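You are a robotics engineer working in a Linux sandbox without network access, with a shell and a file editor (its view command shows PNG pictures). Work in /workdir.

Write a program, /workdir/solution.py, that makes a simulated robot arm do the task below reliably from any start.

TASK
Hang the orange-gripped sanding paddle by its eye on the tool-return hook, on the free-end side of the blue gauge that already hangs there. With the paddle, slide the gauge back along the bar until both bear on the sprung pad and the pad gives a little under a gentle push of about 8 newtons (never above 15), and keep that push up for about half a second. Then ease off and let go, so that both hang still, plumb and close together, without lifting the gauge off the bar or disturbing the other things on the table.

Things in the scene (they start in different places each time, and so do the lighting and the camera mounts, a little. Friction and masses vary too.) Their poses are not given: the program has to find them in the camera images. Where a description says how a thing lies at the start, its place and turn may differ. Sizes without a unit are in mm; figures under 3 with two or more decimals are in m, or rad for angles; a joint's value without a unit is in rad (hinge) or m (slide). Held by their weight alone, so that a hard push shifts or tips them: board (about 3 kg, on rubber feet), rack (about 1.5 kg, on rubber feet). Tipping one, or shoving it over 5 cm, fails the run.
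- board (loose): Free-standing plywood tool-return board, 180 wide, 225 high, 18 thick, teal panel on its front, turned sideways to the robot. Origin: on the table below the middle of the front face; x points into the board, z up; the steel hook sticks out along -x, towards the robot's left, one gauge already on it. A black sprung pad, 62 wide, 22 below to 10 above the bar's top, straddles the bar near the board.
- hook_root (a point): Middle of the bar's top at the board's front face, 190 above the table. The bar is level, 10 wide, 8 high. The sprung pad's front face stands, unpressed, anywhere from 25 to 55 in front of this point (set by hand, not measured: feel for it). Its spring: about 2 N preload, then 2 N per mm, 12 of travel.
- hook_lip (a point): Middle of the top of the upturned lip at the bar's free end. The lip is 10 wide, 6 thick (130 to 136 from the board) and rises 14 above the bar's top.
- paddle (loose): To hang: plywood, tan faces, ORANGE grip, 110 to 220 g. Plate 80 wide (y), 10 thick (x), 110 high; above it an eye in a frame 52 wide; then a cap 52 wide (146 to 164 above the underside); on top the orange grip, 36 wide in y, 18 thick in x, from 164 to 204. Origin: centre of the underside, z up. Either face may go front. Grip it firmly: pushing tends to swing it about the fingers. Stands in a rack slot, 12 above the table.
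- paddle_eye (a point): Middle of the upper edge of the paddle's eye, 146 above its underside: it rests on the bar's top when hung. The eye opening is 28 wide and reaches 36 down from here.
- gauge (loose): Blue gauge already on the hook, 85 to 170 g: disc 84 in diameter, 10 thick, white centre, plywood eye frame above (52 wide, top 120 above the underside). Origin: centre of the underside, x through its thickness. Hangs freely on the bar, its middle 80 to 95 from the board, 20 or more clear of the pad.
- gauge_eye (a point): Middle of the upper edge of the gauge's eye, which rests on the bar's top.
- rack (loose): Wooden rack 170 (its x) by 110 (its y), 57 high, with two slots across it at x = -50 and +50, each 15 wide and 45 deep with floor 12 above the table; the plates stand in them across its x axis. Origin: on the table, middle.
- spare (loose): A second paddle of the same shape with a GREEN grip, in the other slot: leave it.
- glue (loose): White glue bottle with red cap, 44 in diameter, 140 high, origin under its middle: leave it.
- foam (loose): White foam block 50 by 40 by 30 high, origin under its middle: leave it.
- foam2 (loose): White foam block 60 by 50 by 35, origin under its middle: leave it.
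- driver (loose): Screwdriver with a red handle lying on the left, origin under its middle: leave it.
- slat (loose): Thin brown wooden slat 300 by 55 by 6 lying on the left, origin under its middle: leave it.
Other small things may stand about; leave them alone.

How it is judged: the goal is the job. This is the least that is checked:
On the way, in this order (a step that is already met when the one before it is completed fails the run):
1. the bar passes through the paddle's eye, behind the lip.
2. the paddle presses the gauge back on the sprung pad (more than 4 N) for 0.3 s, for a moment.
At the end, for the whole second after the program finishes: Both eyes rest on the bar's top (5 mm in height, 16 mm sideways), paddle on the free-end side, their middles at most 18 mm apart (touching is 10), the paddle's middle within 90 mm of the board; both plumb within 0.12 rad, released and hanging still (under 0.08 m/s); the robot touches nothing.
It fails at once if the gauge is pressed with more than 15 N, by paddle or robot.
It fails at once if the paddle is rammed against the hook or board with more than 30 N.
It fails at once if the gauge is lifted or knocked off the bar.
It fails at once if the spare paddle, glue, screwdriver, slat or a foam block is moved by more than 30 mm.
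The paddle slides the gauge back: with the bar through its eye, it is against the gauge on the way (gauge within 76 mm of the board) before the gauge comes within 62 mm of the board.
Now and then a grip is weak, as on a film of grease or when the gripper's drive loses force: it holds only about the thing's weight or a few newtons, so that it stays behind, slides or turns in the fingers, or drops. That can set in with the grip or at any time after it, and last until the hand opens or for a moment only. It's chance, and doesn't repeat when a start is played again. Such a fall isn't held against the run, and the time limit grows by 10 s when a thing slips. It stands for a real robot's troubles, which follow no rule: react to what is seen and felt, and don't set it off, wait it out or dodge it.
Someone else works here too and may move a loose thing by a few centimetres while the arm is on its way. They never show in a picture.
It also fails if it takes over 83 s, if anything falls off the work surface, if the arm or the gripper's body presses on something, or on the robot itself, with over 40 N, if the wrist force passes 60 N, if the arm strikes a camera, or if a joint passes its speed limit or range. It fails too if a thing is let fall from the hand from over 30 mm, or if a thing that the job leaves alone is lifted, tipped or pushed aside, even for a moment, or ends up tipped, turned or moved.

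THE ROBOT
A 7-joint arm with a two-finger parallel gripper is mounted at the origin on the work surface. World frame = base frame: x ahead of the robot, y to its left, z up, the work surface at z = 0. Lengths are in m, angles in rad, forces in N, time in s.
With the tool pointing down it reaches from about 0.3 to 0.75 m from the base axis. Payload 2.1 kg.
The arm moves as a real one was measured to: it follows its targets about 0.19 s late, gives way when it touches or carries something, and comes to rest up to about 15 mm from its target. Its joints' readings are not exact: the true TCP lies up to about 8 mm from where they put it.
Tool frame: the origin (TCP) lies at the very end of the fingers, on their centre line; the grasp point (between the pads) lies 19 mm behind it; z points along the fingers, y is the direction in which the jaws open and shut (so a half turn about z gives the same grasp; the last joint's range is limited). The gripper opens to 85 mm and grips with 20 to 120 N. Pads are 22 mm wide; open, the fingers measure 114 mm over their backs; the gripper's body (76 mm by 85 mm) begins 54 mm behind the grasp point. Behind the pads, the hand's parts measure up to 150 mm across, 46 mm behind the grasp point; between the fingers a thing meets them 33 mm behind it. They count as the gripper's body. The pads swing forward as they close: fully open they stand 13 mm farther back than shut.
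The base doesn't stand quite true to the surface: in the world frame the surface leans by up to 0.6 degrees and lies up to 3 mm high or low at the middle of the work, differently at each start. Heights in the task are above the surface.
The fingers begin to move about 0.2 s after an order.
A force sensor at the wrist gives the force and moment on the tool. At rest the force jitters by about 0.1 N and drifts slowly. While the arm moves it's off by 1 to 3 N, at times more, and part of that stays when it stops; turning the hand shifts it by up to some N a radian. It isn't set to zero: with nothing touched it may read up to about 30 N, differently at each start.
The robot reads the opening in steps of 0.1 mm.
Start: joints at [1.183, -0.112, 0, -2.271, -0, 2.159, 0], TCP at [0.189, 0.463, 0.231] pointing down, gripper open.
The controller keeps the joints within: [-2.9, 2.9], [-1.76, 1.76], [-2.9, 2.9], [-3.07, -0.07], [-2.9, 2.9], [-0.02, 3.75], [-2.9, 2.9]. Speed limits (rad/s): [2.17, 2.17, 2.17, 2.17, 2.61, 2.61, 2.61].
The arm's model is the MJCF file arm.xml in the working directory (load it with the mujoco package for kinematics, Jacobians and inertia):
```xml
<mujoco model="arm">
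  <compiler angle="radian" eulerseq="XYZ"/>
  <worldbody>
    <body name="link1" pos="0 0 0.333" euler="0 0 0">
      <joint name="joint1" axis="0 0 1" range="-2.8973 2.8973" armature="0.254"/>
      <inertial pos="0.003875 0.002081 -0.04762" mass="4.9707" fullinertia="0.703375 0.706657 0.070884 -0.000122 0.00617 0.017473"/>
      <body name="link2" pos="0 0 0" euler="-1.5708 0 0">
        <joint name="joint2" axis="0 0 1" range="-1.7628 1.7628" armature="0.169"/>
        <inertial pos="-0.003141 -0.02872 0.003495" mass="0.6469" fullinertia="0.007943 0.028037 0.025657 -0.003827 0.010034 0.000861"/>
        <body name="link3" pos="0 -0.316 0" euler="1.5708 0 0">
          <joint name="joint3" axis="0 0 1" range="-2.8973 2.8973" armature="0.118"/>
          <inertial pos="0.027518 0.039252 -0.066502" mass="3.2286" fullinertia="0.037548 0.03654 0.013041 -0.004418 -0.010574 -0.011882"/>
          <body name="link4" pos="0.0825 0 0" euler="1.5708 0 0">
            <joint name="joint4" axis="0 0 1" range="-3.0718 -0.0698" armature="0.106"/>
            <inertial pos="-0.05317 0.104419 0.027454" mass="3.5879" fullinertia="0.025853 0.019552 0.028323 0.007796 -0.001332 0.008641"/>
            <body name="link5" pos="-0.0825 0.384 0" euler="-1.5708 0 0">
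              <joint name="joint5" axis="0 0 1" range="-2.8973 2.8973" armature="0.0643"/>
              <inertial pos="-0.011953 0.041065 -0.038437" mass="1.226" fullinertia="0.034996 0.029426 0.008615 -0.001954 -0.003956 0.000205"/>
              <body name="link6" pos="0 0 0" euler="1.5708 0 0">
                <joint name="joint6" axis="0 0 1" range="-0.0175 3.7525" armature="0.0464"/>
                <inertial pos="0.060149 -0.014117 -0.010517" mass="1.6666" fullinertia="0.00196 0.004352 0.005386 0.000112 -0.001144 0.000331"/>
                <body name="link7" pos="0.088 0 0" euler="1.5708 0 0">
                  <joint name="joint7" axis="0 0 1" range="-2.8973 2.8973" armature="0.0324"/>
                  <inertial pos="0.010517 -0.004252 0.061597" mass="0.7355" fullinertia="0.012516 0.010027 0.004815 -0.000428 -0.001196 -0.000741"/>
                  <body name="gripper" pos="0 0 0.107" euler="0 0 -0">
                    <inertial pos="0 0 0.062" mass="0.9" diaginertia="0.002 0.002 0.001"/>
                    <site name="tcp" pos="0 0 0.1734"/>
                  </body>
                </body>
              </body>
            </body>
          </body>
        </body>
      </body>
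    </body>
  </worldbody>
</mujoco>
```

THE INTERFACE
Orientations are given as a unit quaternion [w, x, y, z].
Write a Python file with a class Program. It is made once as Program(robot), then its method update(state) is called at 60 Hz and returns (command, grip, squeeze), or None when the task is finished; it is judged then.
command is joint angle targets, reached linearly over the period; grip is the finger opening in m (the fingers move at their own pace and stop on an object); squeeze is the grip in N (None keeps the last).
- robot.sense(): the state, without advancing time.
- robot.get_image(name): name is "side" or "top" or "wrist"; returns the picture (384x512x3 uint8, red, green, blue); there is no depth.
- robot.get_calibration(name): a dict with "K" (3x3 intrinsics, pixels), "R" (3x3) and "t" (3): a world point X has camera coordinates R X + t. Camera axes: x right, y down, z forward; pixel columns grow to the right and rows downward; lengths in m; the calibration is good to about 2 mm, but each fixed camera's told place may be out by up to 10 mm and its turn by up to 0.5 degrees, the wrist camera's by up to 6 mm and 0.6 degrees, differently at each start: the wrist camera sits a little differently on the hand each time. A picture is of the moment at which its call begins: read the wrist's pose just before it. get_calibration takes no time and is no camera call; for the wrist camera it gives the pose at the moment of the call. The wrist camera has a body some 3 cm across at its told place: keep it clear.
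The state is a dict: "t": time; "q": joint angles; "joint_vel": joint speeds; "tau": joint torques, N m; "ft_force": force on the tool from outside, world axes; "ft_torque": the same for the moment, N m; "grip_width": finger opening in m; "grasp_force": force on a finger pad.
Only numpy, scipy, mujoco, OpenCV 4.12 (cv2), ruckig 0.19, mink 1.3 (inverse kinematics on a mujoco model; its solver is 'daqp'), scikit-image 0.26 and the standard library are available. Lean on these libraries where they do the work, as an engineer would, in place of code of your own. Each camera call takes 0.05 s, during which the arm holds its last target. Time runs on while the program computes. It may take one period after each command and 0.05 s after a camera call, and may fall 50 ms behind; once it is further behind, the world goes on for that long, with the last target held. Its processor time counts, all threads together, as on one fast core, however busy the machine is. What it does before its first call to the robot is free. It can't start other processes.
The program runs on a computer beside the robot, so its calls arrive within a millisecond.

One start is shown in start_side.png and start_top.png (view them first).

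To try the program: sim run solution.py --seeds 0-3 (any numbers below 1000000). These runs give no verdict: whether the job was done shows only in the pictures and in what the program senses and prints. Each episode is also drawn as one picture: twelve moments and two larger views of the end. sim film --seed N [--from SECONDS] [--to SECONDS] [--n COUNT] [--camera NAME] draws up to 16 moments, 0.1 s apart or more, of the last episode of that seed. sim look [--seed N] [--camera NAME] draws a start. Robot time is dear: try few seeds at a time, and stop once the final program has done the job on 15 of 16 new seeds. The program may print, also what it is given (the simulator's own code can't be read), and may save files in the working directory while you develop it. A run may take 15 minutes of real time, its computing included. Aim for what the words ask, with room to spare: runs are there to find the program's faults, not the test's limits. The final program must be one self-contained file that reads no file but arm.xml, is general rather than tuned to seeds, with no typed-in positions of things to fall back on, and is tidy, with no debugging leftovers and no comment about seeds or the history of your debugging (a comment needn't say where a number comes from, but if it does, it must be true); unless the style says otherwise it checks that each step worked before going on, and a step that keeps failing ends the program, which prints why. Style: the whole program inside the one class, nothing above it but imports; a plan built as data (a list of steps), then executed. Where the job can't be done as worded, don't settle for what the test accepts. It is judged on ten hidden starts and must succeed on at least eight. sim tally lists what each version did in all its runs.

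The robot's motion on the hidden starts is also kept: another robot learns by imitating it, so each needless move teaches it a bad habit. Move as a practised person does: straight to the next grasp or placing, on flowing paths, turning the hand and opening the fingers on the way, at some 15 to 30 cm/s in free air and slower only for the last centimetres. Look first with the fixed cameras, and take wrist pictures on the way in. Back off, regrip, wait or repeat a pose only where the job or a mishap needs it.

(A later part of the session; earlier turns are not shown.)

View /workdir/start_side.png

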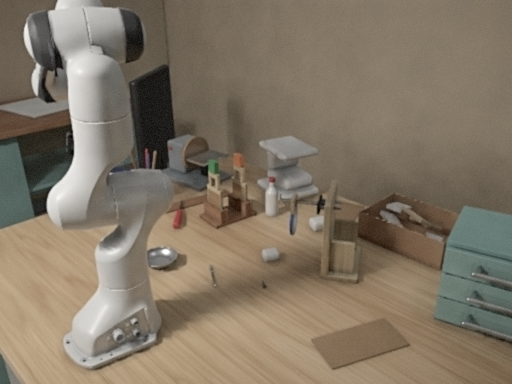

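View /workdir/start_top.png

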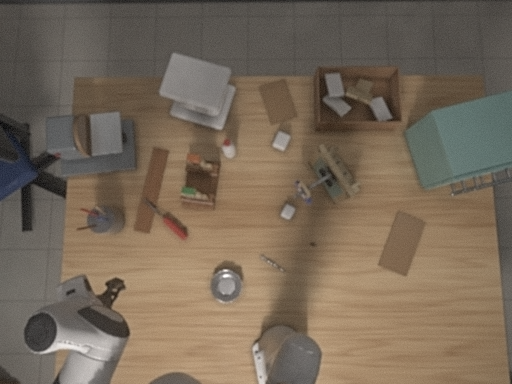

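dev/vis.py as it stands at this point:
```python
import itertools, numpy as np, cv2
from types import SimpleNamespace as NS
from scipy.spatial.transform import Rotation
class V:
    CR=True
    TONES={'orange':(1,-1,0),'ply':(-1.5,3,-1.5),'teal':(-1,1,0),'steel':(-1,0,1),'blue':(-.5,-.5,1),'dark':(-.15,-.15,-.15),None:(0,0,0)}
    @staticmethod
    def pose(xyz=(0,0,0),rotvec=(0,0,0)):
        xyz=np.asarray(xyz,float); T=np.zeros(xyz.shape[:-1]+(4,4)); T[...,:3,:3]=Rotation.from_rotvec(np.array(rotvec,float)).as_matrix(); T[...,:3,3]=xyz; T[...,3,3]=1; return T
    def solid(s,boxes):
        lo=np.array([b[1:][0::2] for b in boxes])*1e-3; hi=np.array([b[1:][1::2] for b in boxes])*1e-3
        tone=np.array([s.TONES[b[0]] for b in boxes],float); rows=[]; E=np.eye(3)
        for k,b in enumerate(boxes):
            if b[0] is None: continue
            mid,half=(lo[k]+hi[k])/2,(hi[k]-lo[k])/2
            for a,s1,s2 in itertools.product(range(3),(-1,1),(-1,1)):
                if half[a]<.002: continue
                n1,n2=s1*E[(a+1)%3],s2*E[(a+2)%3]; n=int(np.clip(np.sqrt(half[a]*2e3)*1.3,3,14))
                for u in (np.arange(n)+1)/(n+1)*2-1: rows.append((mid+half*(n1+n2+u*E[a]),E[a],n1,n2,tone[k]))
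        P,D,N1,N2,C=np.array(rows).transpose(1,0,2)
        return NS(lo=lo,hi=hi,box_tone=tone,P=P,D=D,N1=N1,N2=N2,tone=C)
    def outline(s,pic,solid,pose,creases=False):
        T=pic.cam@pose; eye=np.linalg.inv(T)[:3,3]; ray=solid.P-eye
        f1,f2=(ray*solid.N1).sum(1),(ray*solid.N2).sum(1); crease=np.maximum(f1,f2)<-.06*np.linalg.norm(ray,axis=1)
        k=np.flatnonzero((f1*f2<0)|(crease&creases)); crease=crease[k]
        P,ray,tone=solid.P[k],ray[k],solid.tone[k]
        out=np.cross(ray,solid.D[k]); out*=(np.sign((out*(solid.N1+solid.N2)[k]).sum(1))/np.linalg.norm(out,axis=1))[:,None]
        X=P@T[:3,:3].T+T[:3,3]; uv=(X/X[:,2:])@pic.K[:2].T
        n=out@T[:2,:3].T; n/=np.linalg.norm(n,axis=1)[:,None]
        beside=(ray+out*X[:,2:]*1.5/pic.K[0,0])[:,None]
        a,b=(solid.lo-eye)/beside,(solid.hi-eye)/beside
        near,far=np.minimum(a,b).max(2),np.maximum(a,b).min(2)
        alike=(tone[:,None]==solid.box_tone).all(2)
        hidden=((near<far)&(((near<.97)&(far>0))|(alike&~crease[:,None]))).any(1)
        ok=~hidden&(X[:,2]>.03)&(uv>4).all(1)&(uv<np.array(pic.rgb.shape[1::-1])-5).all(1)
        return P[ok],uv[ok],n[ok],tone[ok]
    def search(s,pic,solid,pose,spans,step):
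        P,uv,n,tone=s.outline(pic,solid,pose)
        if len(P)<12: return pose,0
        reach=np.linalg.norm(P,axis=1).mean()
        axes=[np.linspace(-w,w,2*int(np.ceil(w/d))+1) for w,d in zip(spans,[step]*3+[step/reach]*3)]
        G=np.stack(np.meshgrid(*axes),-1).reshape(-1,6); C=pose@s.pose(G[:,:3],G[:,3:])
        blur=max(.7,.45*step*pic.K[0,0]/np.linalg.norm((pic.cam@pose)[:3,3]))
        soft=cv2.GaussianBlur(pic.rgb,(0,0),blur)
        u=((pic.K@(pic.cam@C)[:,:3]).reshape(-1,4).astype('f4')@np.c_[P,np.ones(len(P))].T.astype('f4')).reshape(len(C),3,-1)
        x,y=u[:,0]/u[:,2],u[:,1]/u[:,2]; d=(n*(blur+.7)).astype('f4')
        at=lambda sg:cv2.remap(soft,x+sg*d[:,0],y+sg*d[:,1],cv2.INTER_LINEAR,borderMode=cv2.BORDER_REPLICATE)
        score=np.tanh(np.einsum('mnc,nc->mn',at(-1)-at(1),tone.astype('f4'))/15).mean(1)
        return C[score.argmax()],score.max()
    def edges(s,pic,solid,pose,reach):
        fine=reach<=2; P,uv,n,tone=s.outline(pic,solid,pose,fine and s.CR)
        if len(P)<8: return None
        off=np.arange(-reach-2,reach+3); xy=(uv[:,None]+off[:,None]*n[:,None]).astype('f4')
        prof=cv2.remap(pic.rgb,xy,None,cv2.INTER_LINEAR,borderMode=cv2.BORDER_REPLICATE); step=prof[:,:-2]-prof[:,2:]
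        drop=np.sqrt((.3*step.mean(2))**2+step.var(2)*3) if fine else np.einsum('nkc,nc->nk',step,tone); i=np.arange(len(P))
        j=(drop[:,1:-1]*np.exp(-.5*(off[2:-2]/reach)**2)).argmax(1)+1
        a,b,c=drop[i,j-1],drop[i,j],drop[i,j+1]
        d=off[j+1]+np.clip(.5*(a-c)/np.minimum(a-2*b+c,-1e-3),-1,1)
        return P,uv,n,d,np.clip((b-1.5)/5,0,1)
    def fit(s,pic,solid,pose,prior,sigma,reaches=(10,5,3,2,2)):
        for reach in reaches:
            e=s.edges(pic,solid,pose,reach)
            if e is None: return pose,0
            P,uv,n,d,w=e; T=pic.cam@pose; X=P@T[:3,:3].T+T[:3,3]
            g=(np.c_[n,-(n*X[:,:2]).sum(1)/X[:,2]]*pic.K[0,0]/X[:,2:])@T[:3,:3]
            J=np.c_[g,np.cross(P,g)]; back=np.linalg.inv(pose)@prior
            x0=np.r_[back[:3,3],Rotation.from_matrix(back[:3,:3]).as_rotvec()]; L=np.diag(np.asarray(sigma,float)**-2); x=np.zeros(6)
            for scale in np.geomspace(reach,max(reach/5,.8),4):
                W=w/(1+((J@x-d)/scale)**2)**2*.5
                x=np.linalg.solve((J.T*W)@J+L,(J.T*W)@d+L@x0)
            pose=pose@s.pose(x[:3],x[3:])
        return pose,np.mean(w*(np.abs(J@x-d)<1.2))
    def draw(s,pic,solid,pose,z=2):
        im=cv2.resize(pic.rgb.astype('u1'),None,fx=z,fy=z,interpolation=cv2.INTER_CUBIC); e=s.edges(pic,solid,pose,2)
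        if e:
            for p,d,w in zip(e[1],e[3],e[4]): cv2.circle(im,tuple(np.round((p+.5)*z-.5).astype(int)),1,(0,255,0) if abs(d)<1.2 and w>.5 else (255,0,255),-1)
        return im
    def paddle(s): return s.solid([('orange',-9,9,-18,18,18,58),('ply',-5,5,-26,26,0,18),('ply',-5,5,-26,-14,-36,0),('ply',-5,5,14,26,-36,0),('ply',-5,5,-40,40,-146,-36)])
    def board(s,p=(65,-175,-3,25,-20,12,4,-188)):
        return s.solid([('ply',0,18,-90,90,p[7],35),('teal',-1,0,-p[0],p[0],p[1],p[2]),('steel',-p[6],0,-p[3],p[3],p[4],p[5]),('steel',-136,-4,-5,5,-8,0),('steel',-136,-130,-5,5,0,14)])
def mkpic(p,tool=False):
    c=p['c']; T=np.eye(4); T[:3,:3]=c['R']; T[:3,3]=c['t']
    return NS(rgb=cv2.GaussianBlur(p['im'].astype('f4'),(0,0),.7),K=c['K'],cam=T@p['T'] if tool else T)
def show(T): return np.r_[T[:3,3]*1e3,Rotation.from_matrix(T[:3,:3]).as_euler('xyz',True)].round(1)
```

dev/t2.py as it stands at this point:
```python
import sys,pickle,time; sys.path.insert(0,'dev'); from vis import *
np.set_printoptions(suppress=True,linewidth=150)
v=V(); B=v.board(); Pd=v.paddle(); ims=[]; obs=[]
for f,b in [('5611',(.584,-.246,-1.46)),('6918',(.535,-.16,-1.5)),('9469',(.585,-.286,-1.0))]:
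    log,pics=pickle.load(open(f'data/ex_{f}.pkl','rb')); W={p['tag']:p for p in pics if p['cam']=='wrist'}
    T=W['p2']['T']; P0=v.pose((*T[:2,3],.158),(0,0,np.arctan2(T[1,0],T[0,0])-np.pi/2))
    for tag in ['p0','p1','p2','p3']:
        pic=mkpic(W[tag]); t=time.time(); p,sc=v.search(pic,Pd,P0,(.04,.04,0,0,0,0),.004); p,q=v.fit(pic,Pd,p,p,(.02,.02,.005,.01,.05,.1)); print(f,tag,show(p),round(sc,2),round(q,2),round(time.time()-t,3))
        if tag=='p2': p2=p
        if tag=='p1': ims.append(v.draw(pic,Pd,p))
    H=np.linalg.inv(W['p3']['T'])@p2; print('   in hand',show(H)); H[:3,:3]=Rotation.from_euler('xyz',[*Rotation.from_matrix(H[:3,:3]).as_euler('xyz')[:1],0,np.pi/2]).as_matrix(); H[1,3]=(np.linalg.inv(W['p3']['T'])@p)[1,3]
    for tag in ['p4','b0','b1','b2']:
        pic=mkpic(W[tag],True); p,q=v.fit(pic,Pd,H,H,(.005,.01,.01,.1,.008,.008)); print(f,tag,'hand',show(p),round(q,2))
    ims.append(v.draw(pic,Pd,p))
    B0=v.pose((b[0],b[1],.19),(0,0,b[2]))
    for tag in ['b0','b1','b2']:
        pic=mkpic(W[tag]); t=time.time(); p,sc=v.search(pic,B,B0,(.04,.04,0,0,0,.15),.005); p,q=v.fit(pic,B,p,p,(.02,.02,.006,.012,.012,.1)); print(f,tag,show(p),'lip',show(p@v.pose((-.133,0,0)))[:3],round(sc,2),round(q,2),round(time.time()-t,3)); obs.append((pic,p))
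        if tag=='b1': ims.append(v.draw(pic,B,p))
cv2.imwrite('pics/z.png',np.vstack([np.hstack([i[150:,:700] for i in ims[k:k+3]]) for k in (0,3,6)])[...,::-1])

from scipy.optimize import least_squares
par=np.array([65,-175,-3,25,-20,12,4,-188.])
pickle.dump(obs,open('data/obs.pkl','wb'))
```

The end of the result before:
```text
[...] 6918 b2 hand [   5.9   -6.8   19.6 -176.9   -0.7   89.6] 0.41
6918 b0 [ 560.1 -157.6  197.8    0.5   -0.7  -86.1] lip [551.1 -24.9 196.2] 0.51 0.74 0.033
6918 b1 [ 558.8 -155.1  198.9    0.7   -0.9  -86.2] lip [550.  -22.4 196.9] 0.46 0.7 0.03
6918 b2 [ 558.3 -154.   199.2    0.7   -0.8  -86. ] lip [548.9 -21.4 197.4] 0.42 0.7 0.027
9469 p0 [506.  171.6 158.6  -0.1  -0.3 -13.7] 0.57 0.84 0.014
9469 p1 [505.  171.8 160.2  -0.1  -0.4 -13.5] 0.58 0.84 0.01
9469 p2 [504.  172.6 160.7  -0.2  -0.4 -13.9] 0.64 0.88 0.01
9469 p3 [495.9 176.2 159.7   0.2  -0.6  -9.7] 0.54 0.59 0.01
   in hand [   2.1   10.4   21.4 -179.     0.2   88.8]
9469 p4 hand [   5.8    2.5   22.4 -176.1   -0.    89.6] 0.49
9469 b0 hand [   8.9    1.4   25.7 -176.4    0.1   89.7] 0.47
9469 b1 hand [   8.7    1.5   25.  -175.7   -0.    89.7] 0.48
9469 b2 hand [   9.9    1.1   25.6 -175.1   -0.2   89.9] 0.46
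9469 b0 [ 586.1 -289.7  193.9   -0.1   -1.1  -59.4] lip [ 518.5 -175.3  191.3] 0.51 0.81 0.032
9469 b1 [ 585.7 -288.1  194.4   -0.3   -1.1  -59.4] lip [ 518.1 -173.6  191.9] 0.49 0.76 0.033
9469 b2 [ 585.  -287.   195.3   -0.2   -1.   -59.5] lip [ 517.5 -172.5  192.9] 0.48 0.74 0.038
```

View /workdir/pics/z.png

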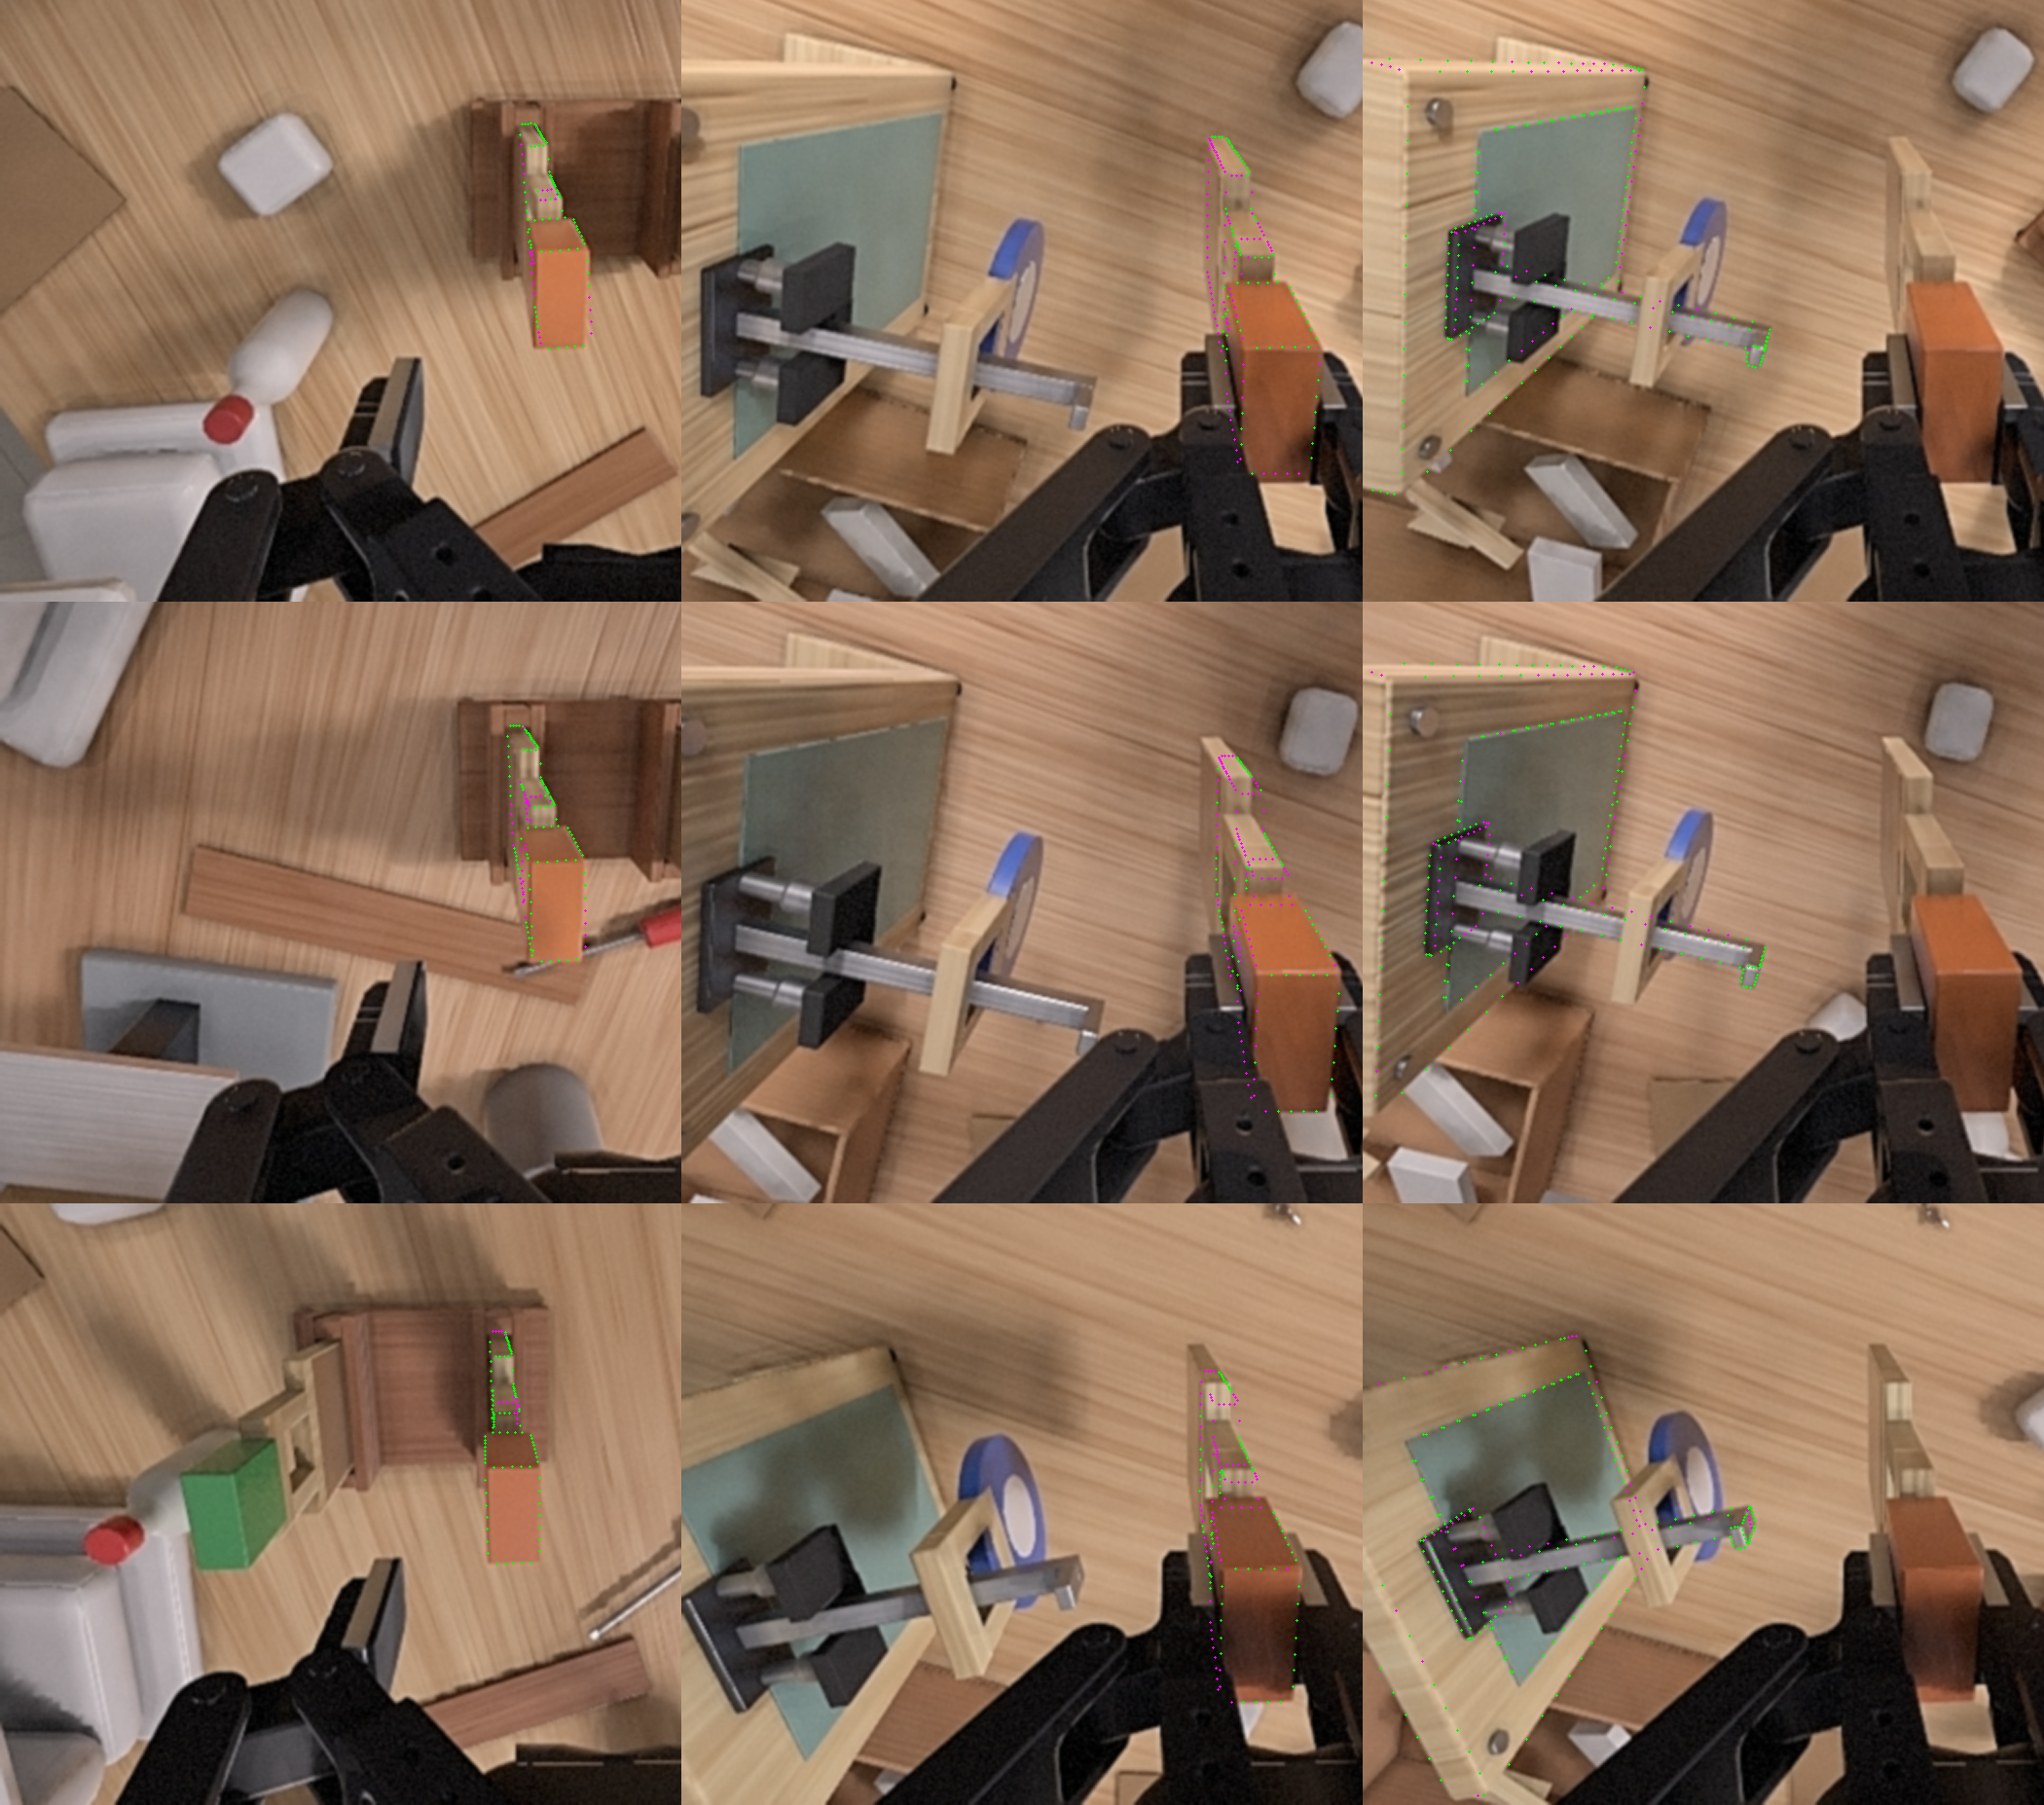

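```bash
cd /workdir; cat > dev/zz.py <<'E'
import pickle,cv2,numpy as np
L=[]
for f,tag,x in [('5611','p2',240),('5611','b1',240),('6918','b1',245),('9469','b1',235),]:
    log,pics=pickle.load(open(f'data/ex_{f}.pkl','rb'))
    p=[p for p in pics if p['tag']==tag][0]; L.append(cv2.resize(p['im'][135:350,x+15:x+110],None,fx=5,fy=5,interpolation=cv2.INTER_CUBIC))
top=np.hstack(L); L=[]
for f,tag,x in [('5611','p2',360),('9469','p2',20)]:
    log,pics=pickle.load(open(f'data/ex_{f}.pkl','rb'))
    p=[p for p in pics if p['tag']==tag][0]; L.append(cv2.resize(p['im'][140:292,x:x+152],(950,950),interpolation=cv2.INTER_CUBIC))
cv2.imwrite('pics/z.png',np.vstack([top,np.hstack(L)])[...,::-1])
E
python dev/zz.py
```

View /workdir/pics/z.png

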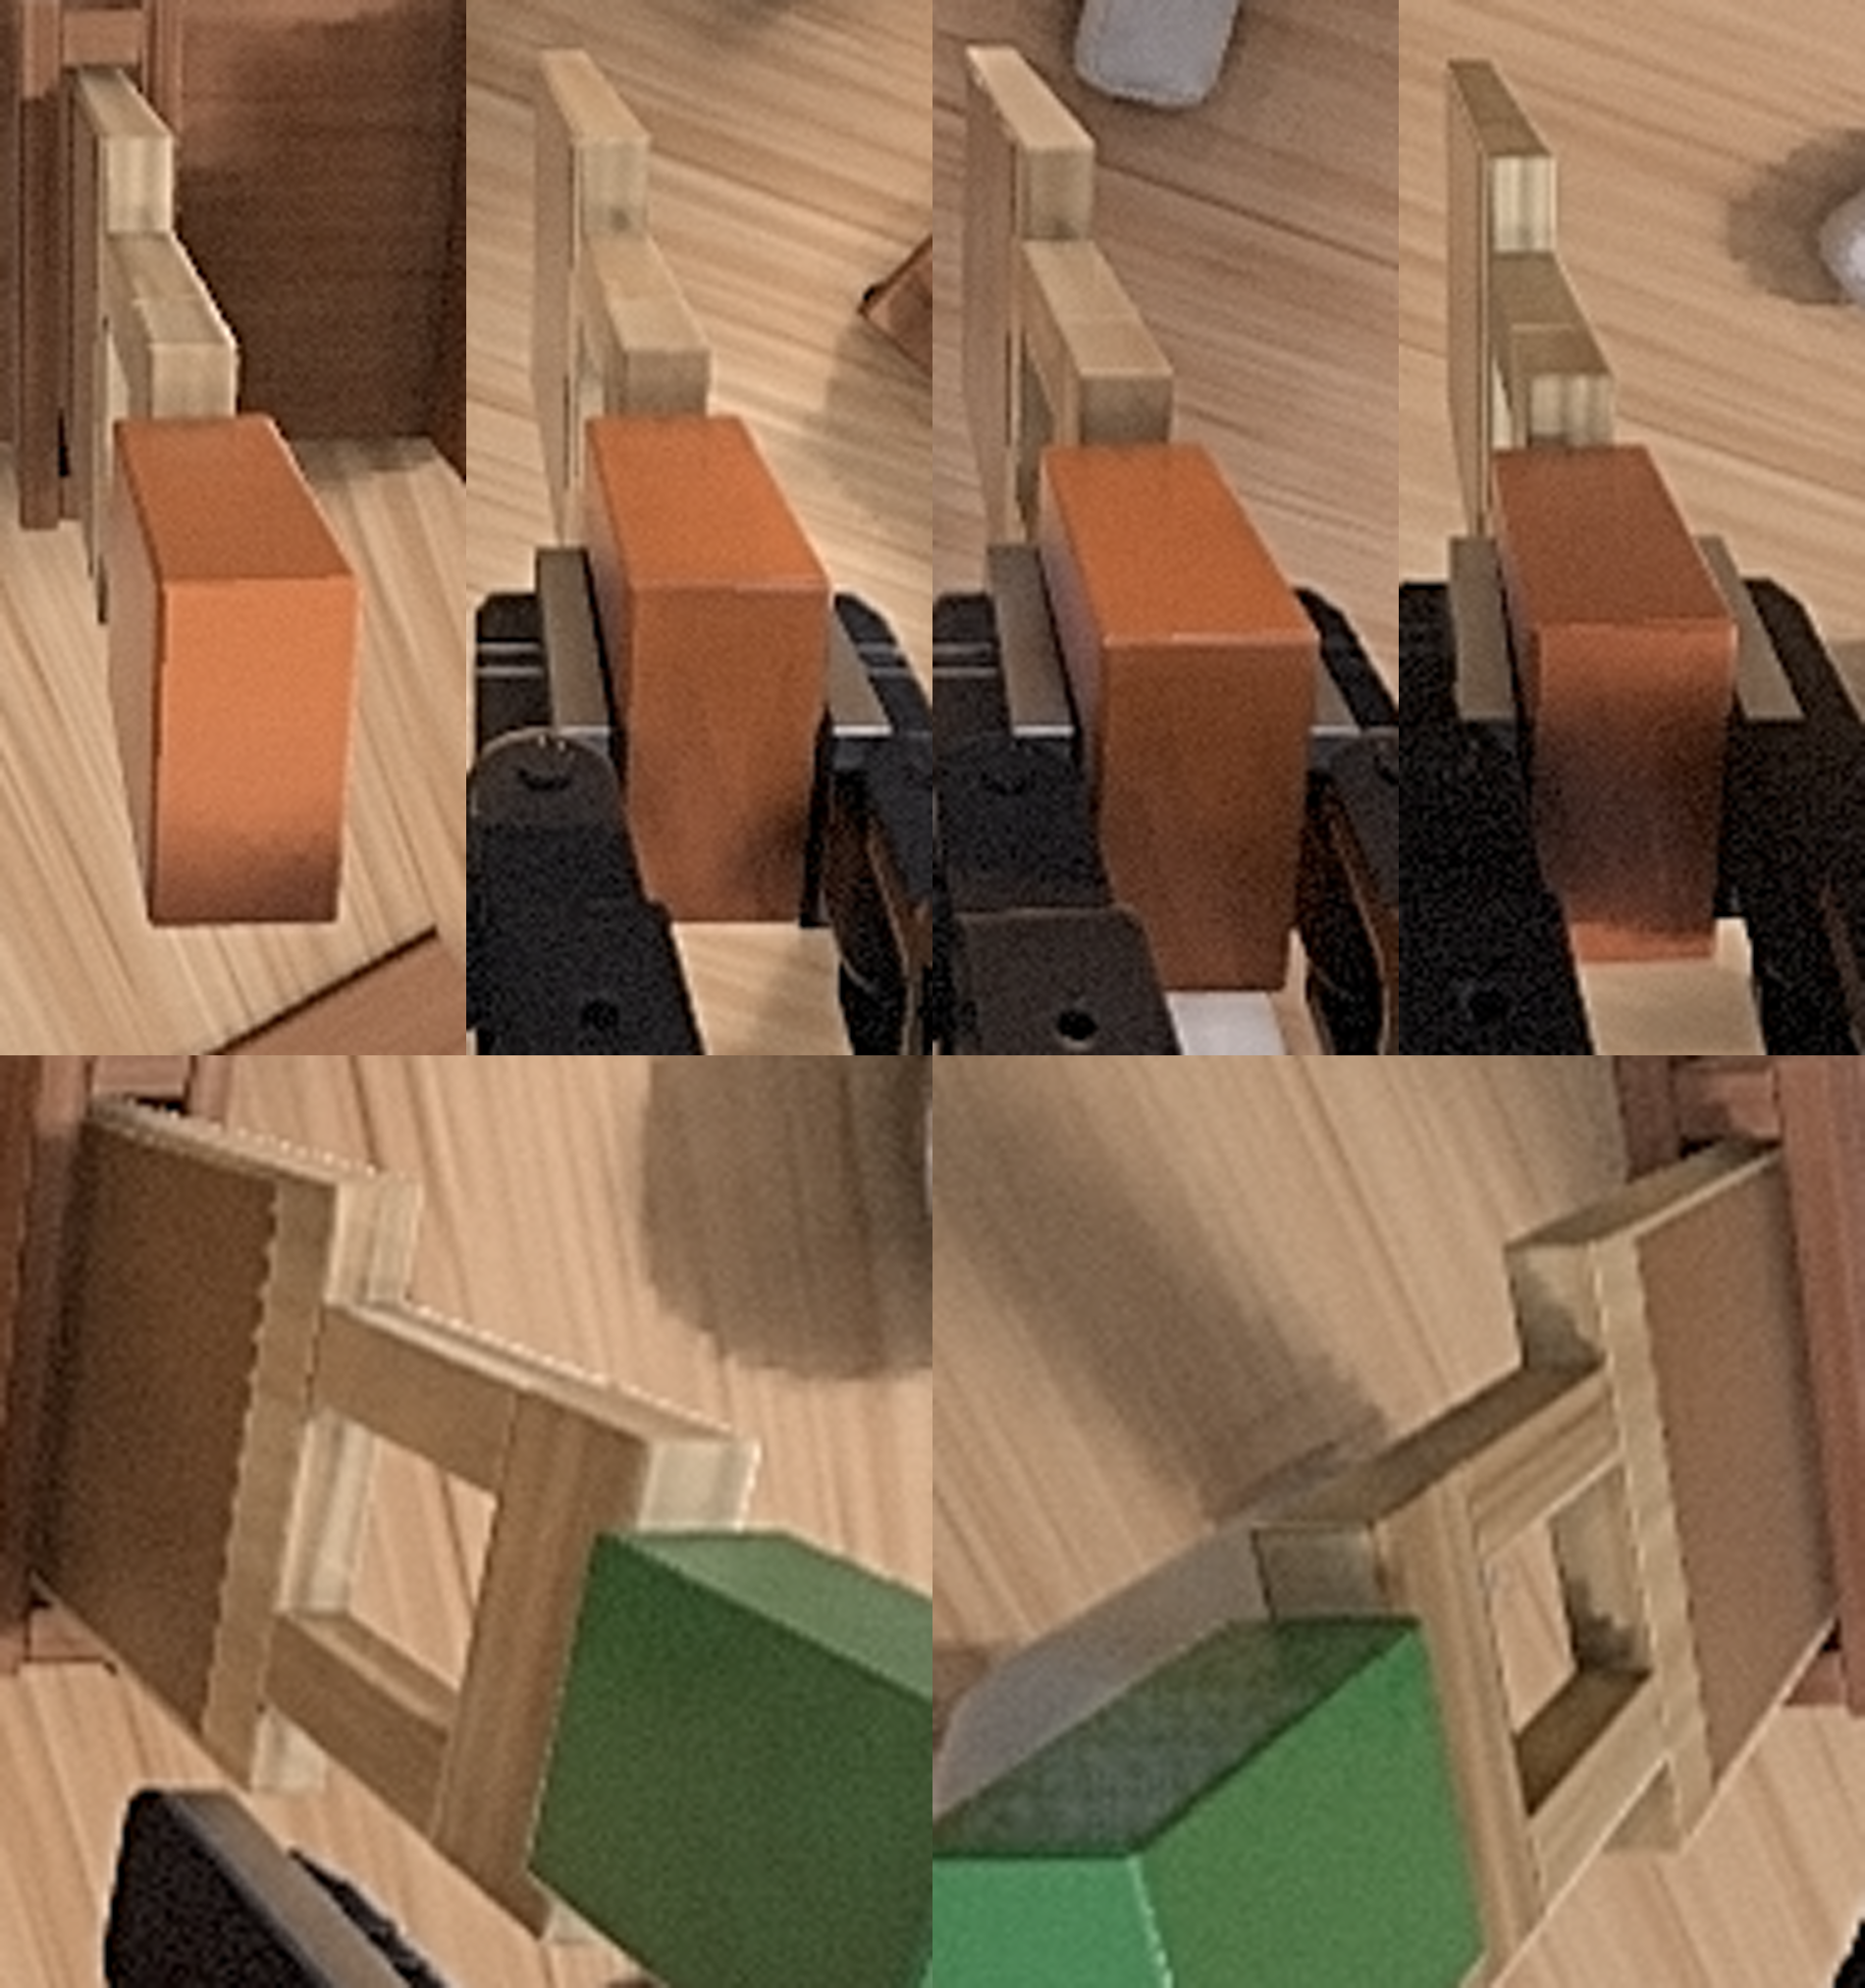

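```bash
cd /workdir; python - <<'E'
s=open('dev/vis.py').read()
s=s.replace("""crease=np.maximum(f1,f2)<-.06*np.linalg.norm(ray,axis=1)
        k=np.flatnonzero((f1*f2<0)|(crease&creases)); crease=crease[k]
""","""graze=-.13*np.linalg.norm(ray,axis=1); crease=np.maximum(f1,f2)<graze
        k=np.flatnonzero((np.minimum(f1,f2)<graze)&(~crease|creases)); crease=np.maximum(f1,f2)[k]<0; inner=np.where((f1<f2)[:,None],solid.N2,solid.N1)
""").replace("(out*(solid.N1+solid.N2)[k])","(out*inner[k])").replace("(alike&~crease[:,None])","(alike&~(crease[:,None]&(solid.box[k,None]==np.arange(len(solid.lo)))))")
s=s.replace("n1,n2,tone[k]))","n1,n2,tone[k])); box.append(k)").replace("rows=[];","rows=[]; box=[];").replace("box_tone=tone,","box_tone=tone,box=np.array(box),")
s=s.replace("(alike&~(crease[:,None]&(solid.box[k,None]==np.arange(len(solid.lo)))))","(alike&~crease[:,None])")
open('dev/vis.py','w').write(s)
s=open('dev/t2.py').read()
s=s.replace("p,q=v.fit(pic,Pd,H,H,(.005,.01,.01,.1,.008,.008))","p,_=v.search(pic,Pd,H,(.004,.004,0,0,0,0),.001); p,q=v.fit(pic,Pd,p,H,(.005,.01,.01,.1,.008,.008),(4,3,2,2))")
s=s.replace("H[1,3]=(np.linalg.inv(W['p3']['T'])@p)[1,3]","H[1,3]=0").replace("(.004,.004,0,0,0,0),.001","(.007,.003,0,0,0,0),.001")
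open('dev/t2.py','w').write(s)
E
OMP_NUM_THREADS=1 python dev/t2.py
```

View /workdir/pics/z.png

```text
5611 p0 [501.9 112.9 157.8   0.    0.4 -19.7] 0.58 0.88 0.011
5611 p1 [501.4 113.7 158.    0.1   0.3 -19.1] 0.56 0.85 0.011
5611 p2 [502.4 113.3 159.8   0.1  -0.4 -21.6] 0.54 0.8 0.01
5611 p3 [502.5 114.3 159.5   0.2  -0.  -22.6] 0.56 0.76 0.01
   in hand [  -1.6   -1.8   22.2 -178.5    0.6   89.8]
5611 p4 hand [   0.2   -2.3   23.4 -178.7    0.    89.9] 0.68
5611 b0 hand [   0.2   -2.3   23.2 -178.4    0.    90. ] 0.75
5611 b1 hand [   0.    -2.2   23.  -178.3    0.1   90. ] 0.74
5611 b2 hand [  -0.1   -2.1   22.9 -178.4    0.2   90. ] 0.75
5611 b0 [ 581.9 -245.9  189.7    0.3   -0.2  -84.5] lip [ 569.1 -113.6  189.2] 0.57 0.74 0.026
5611 b1 [ 582.1 -245.   190.     0.3   -0.3  -84.5] lip [ 569.4 -112.6  189.2] 0.61 0.76 0.029
5611 b2 [ 582.  -244.3  190.7    0.3   -0.3  -84.4] lip [ 568.9 -111.9  190. ] 0.6 0.76 0.03
6918 p0 [527.1 318.6 163.8  -0.3  -0.9  17.1] 0.56 0.83 0.009
6918 p1 [526.1 319.1 164.6  -0.3  -1.4  15.9] 0.47 0.72 0.009
6918 p2 [525.2 319.2 166.8  -0.1  -1.1  15.8] 0.39 0.73 0.01
6918 p3 [523.1 318.9 166.6  -0.1  -1.2  15.7] 0.43 0.56 0.01
   in hand [  -1.2   -0.4   13.7 -178.8    1.5   90.3]
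6918 p4 hand [  -3.    -1.1    6.8 -176.9    0.3   89.9] 0.61
6918 b0 hand [  -0.9   -2.4   12.4 -178.3    0.9   89.9] 0.71
6918 b1 hand [  -0.8   -2.6   12.7 -178.3    0.9   90. ] 0.74
6918 b2 hand [  -0.6   -2.7   13.4 -178.     0.9   89.9] 0.81
6918 b0 [ 559.3 -156.8  199.2    0.5   -0.8  -86.3] lip [550.7 -24.1 197.4] 0.5 0.74 0.026
6918 b1 [ 558.6 -155.   199.     0.5   -0.9  -86.3] lip [550.1 -22.3 197. ] 0.45 0.71 0.025
6918 b2 [ 558.2 -154.1  199.1    0.5   -0.7  -86. ] lip [549.  -21.4 197.4] 0.41 0.72 0.027
9469 p0 [506.  171.3 159.1  -0.2  -0.3 -13.7] 0.59 0.86 0.01
9469 p1 [505.1 171.5 160.4  -0.3  -0.6 -13.6] 0.6 0.87 0.01
9469 p2 [504.3 172.3 161.   -0.3  -0.7 -14.2] 0.58 0.83 0.012
9469 p3 [497.6 174.6 161.7   0.1  -1.7 -12.8] 0.43 0.61 0.012
   in hand [   1.9   10.7   21.1 -179.2    0.4   89.1]
9469 p4 hand [   3.2    6.7   21.7 -178.9    0.1   90. ] 0.38
9469 b0 hand [   2.3    7.    20.2 -178.2    0.2   90. ] 0.43
9469 b1 hand [   3.3    4.1   19.4 -175.9    0.4   89.9] 0.58
9469 b2 hand [   3.2    4.    19.4 -176.     0.6   89.8] 0.64
9469 b0 [ 586.2 -289.7  193.9   -0.1   -1.1  -59.4] lip [ 518.5 -175.2  191.3] 0.51 0.81 0.027
9469 b1 [ 585.8 -288.1  194.3   -0.4   -1.1  -59.4] lip [ 518.2 -173.6  191.8] 0.49 0.77 0.026
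9469 b2 [ 585.2 -287.   195.1   -0.3   -1.1  -59.5] lip [ 517.7 -172.5  192.7] 0.49 0.76 0.023
```

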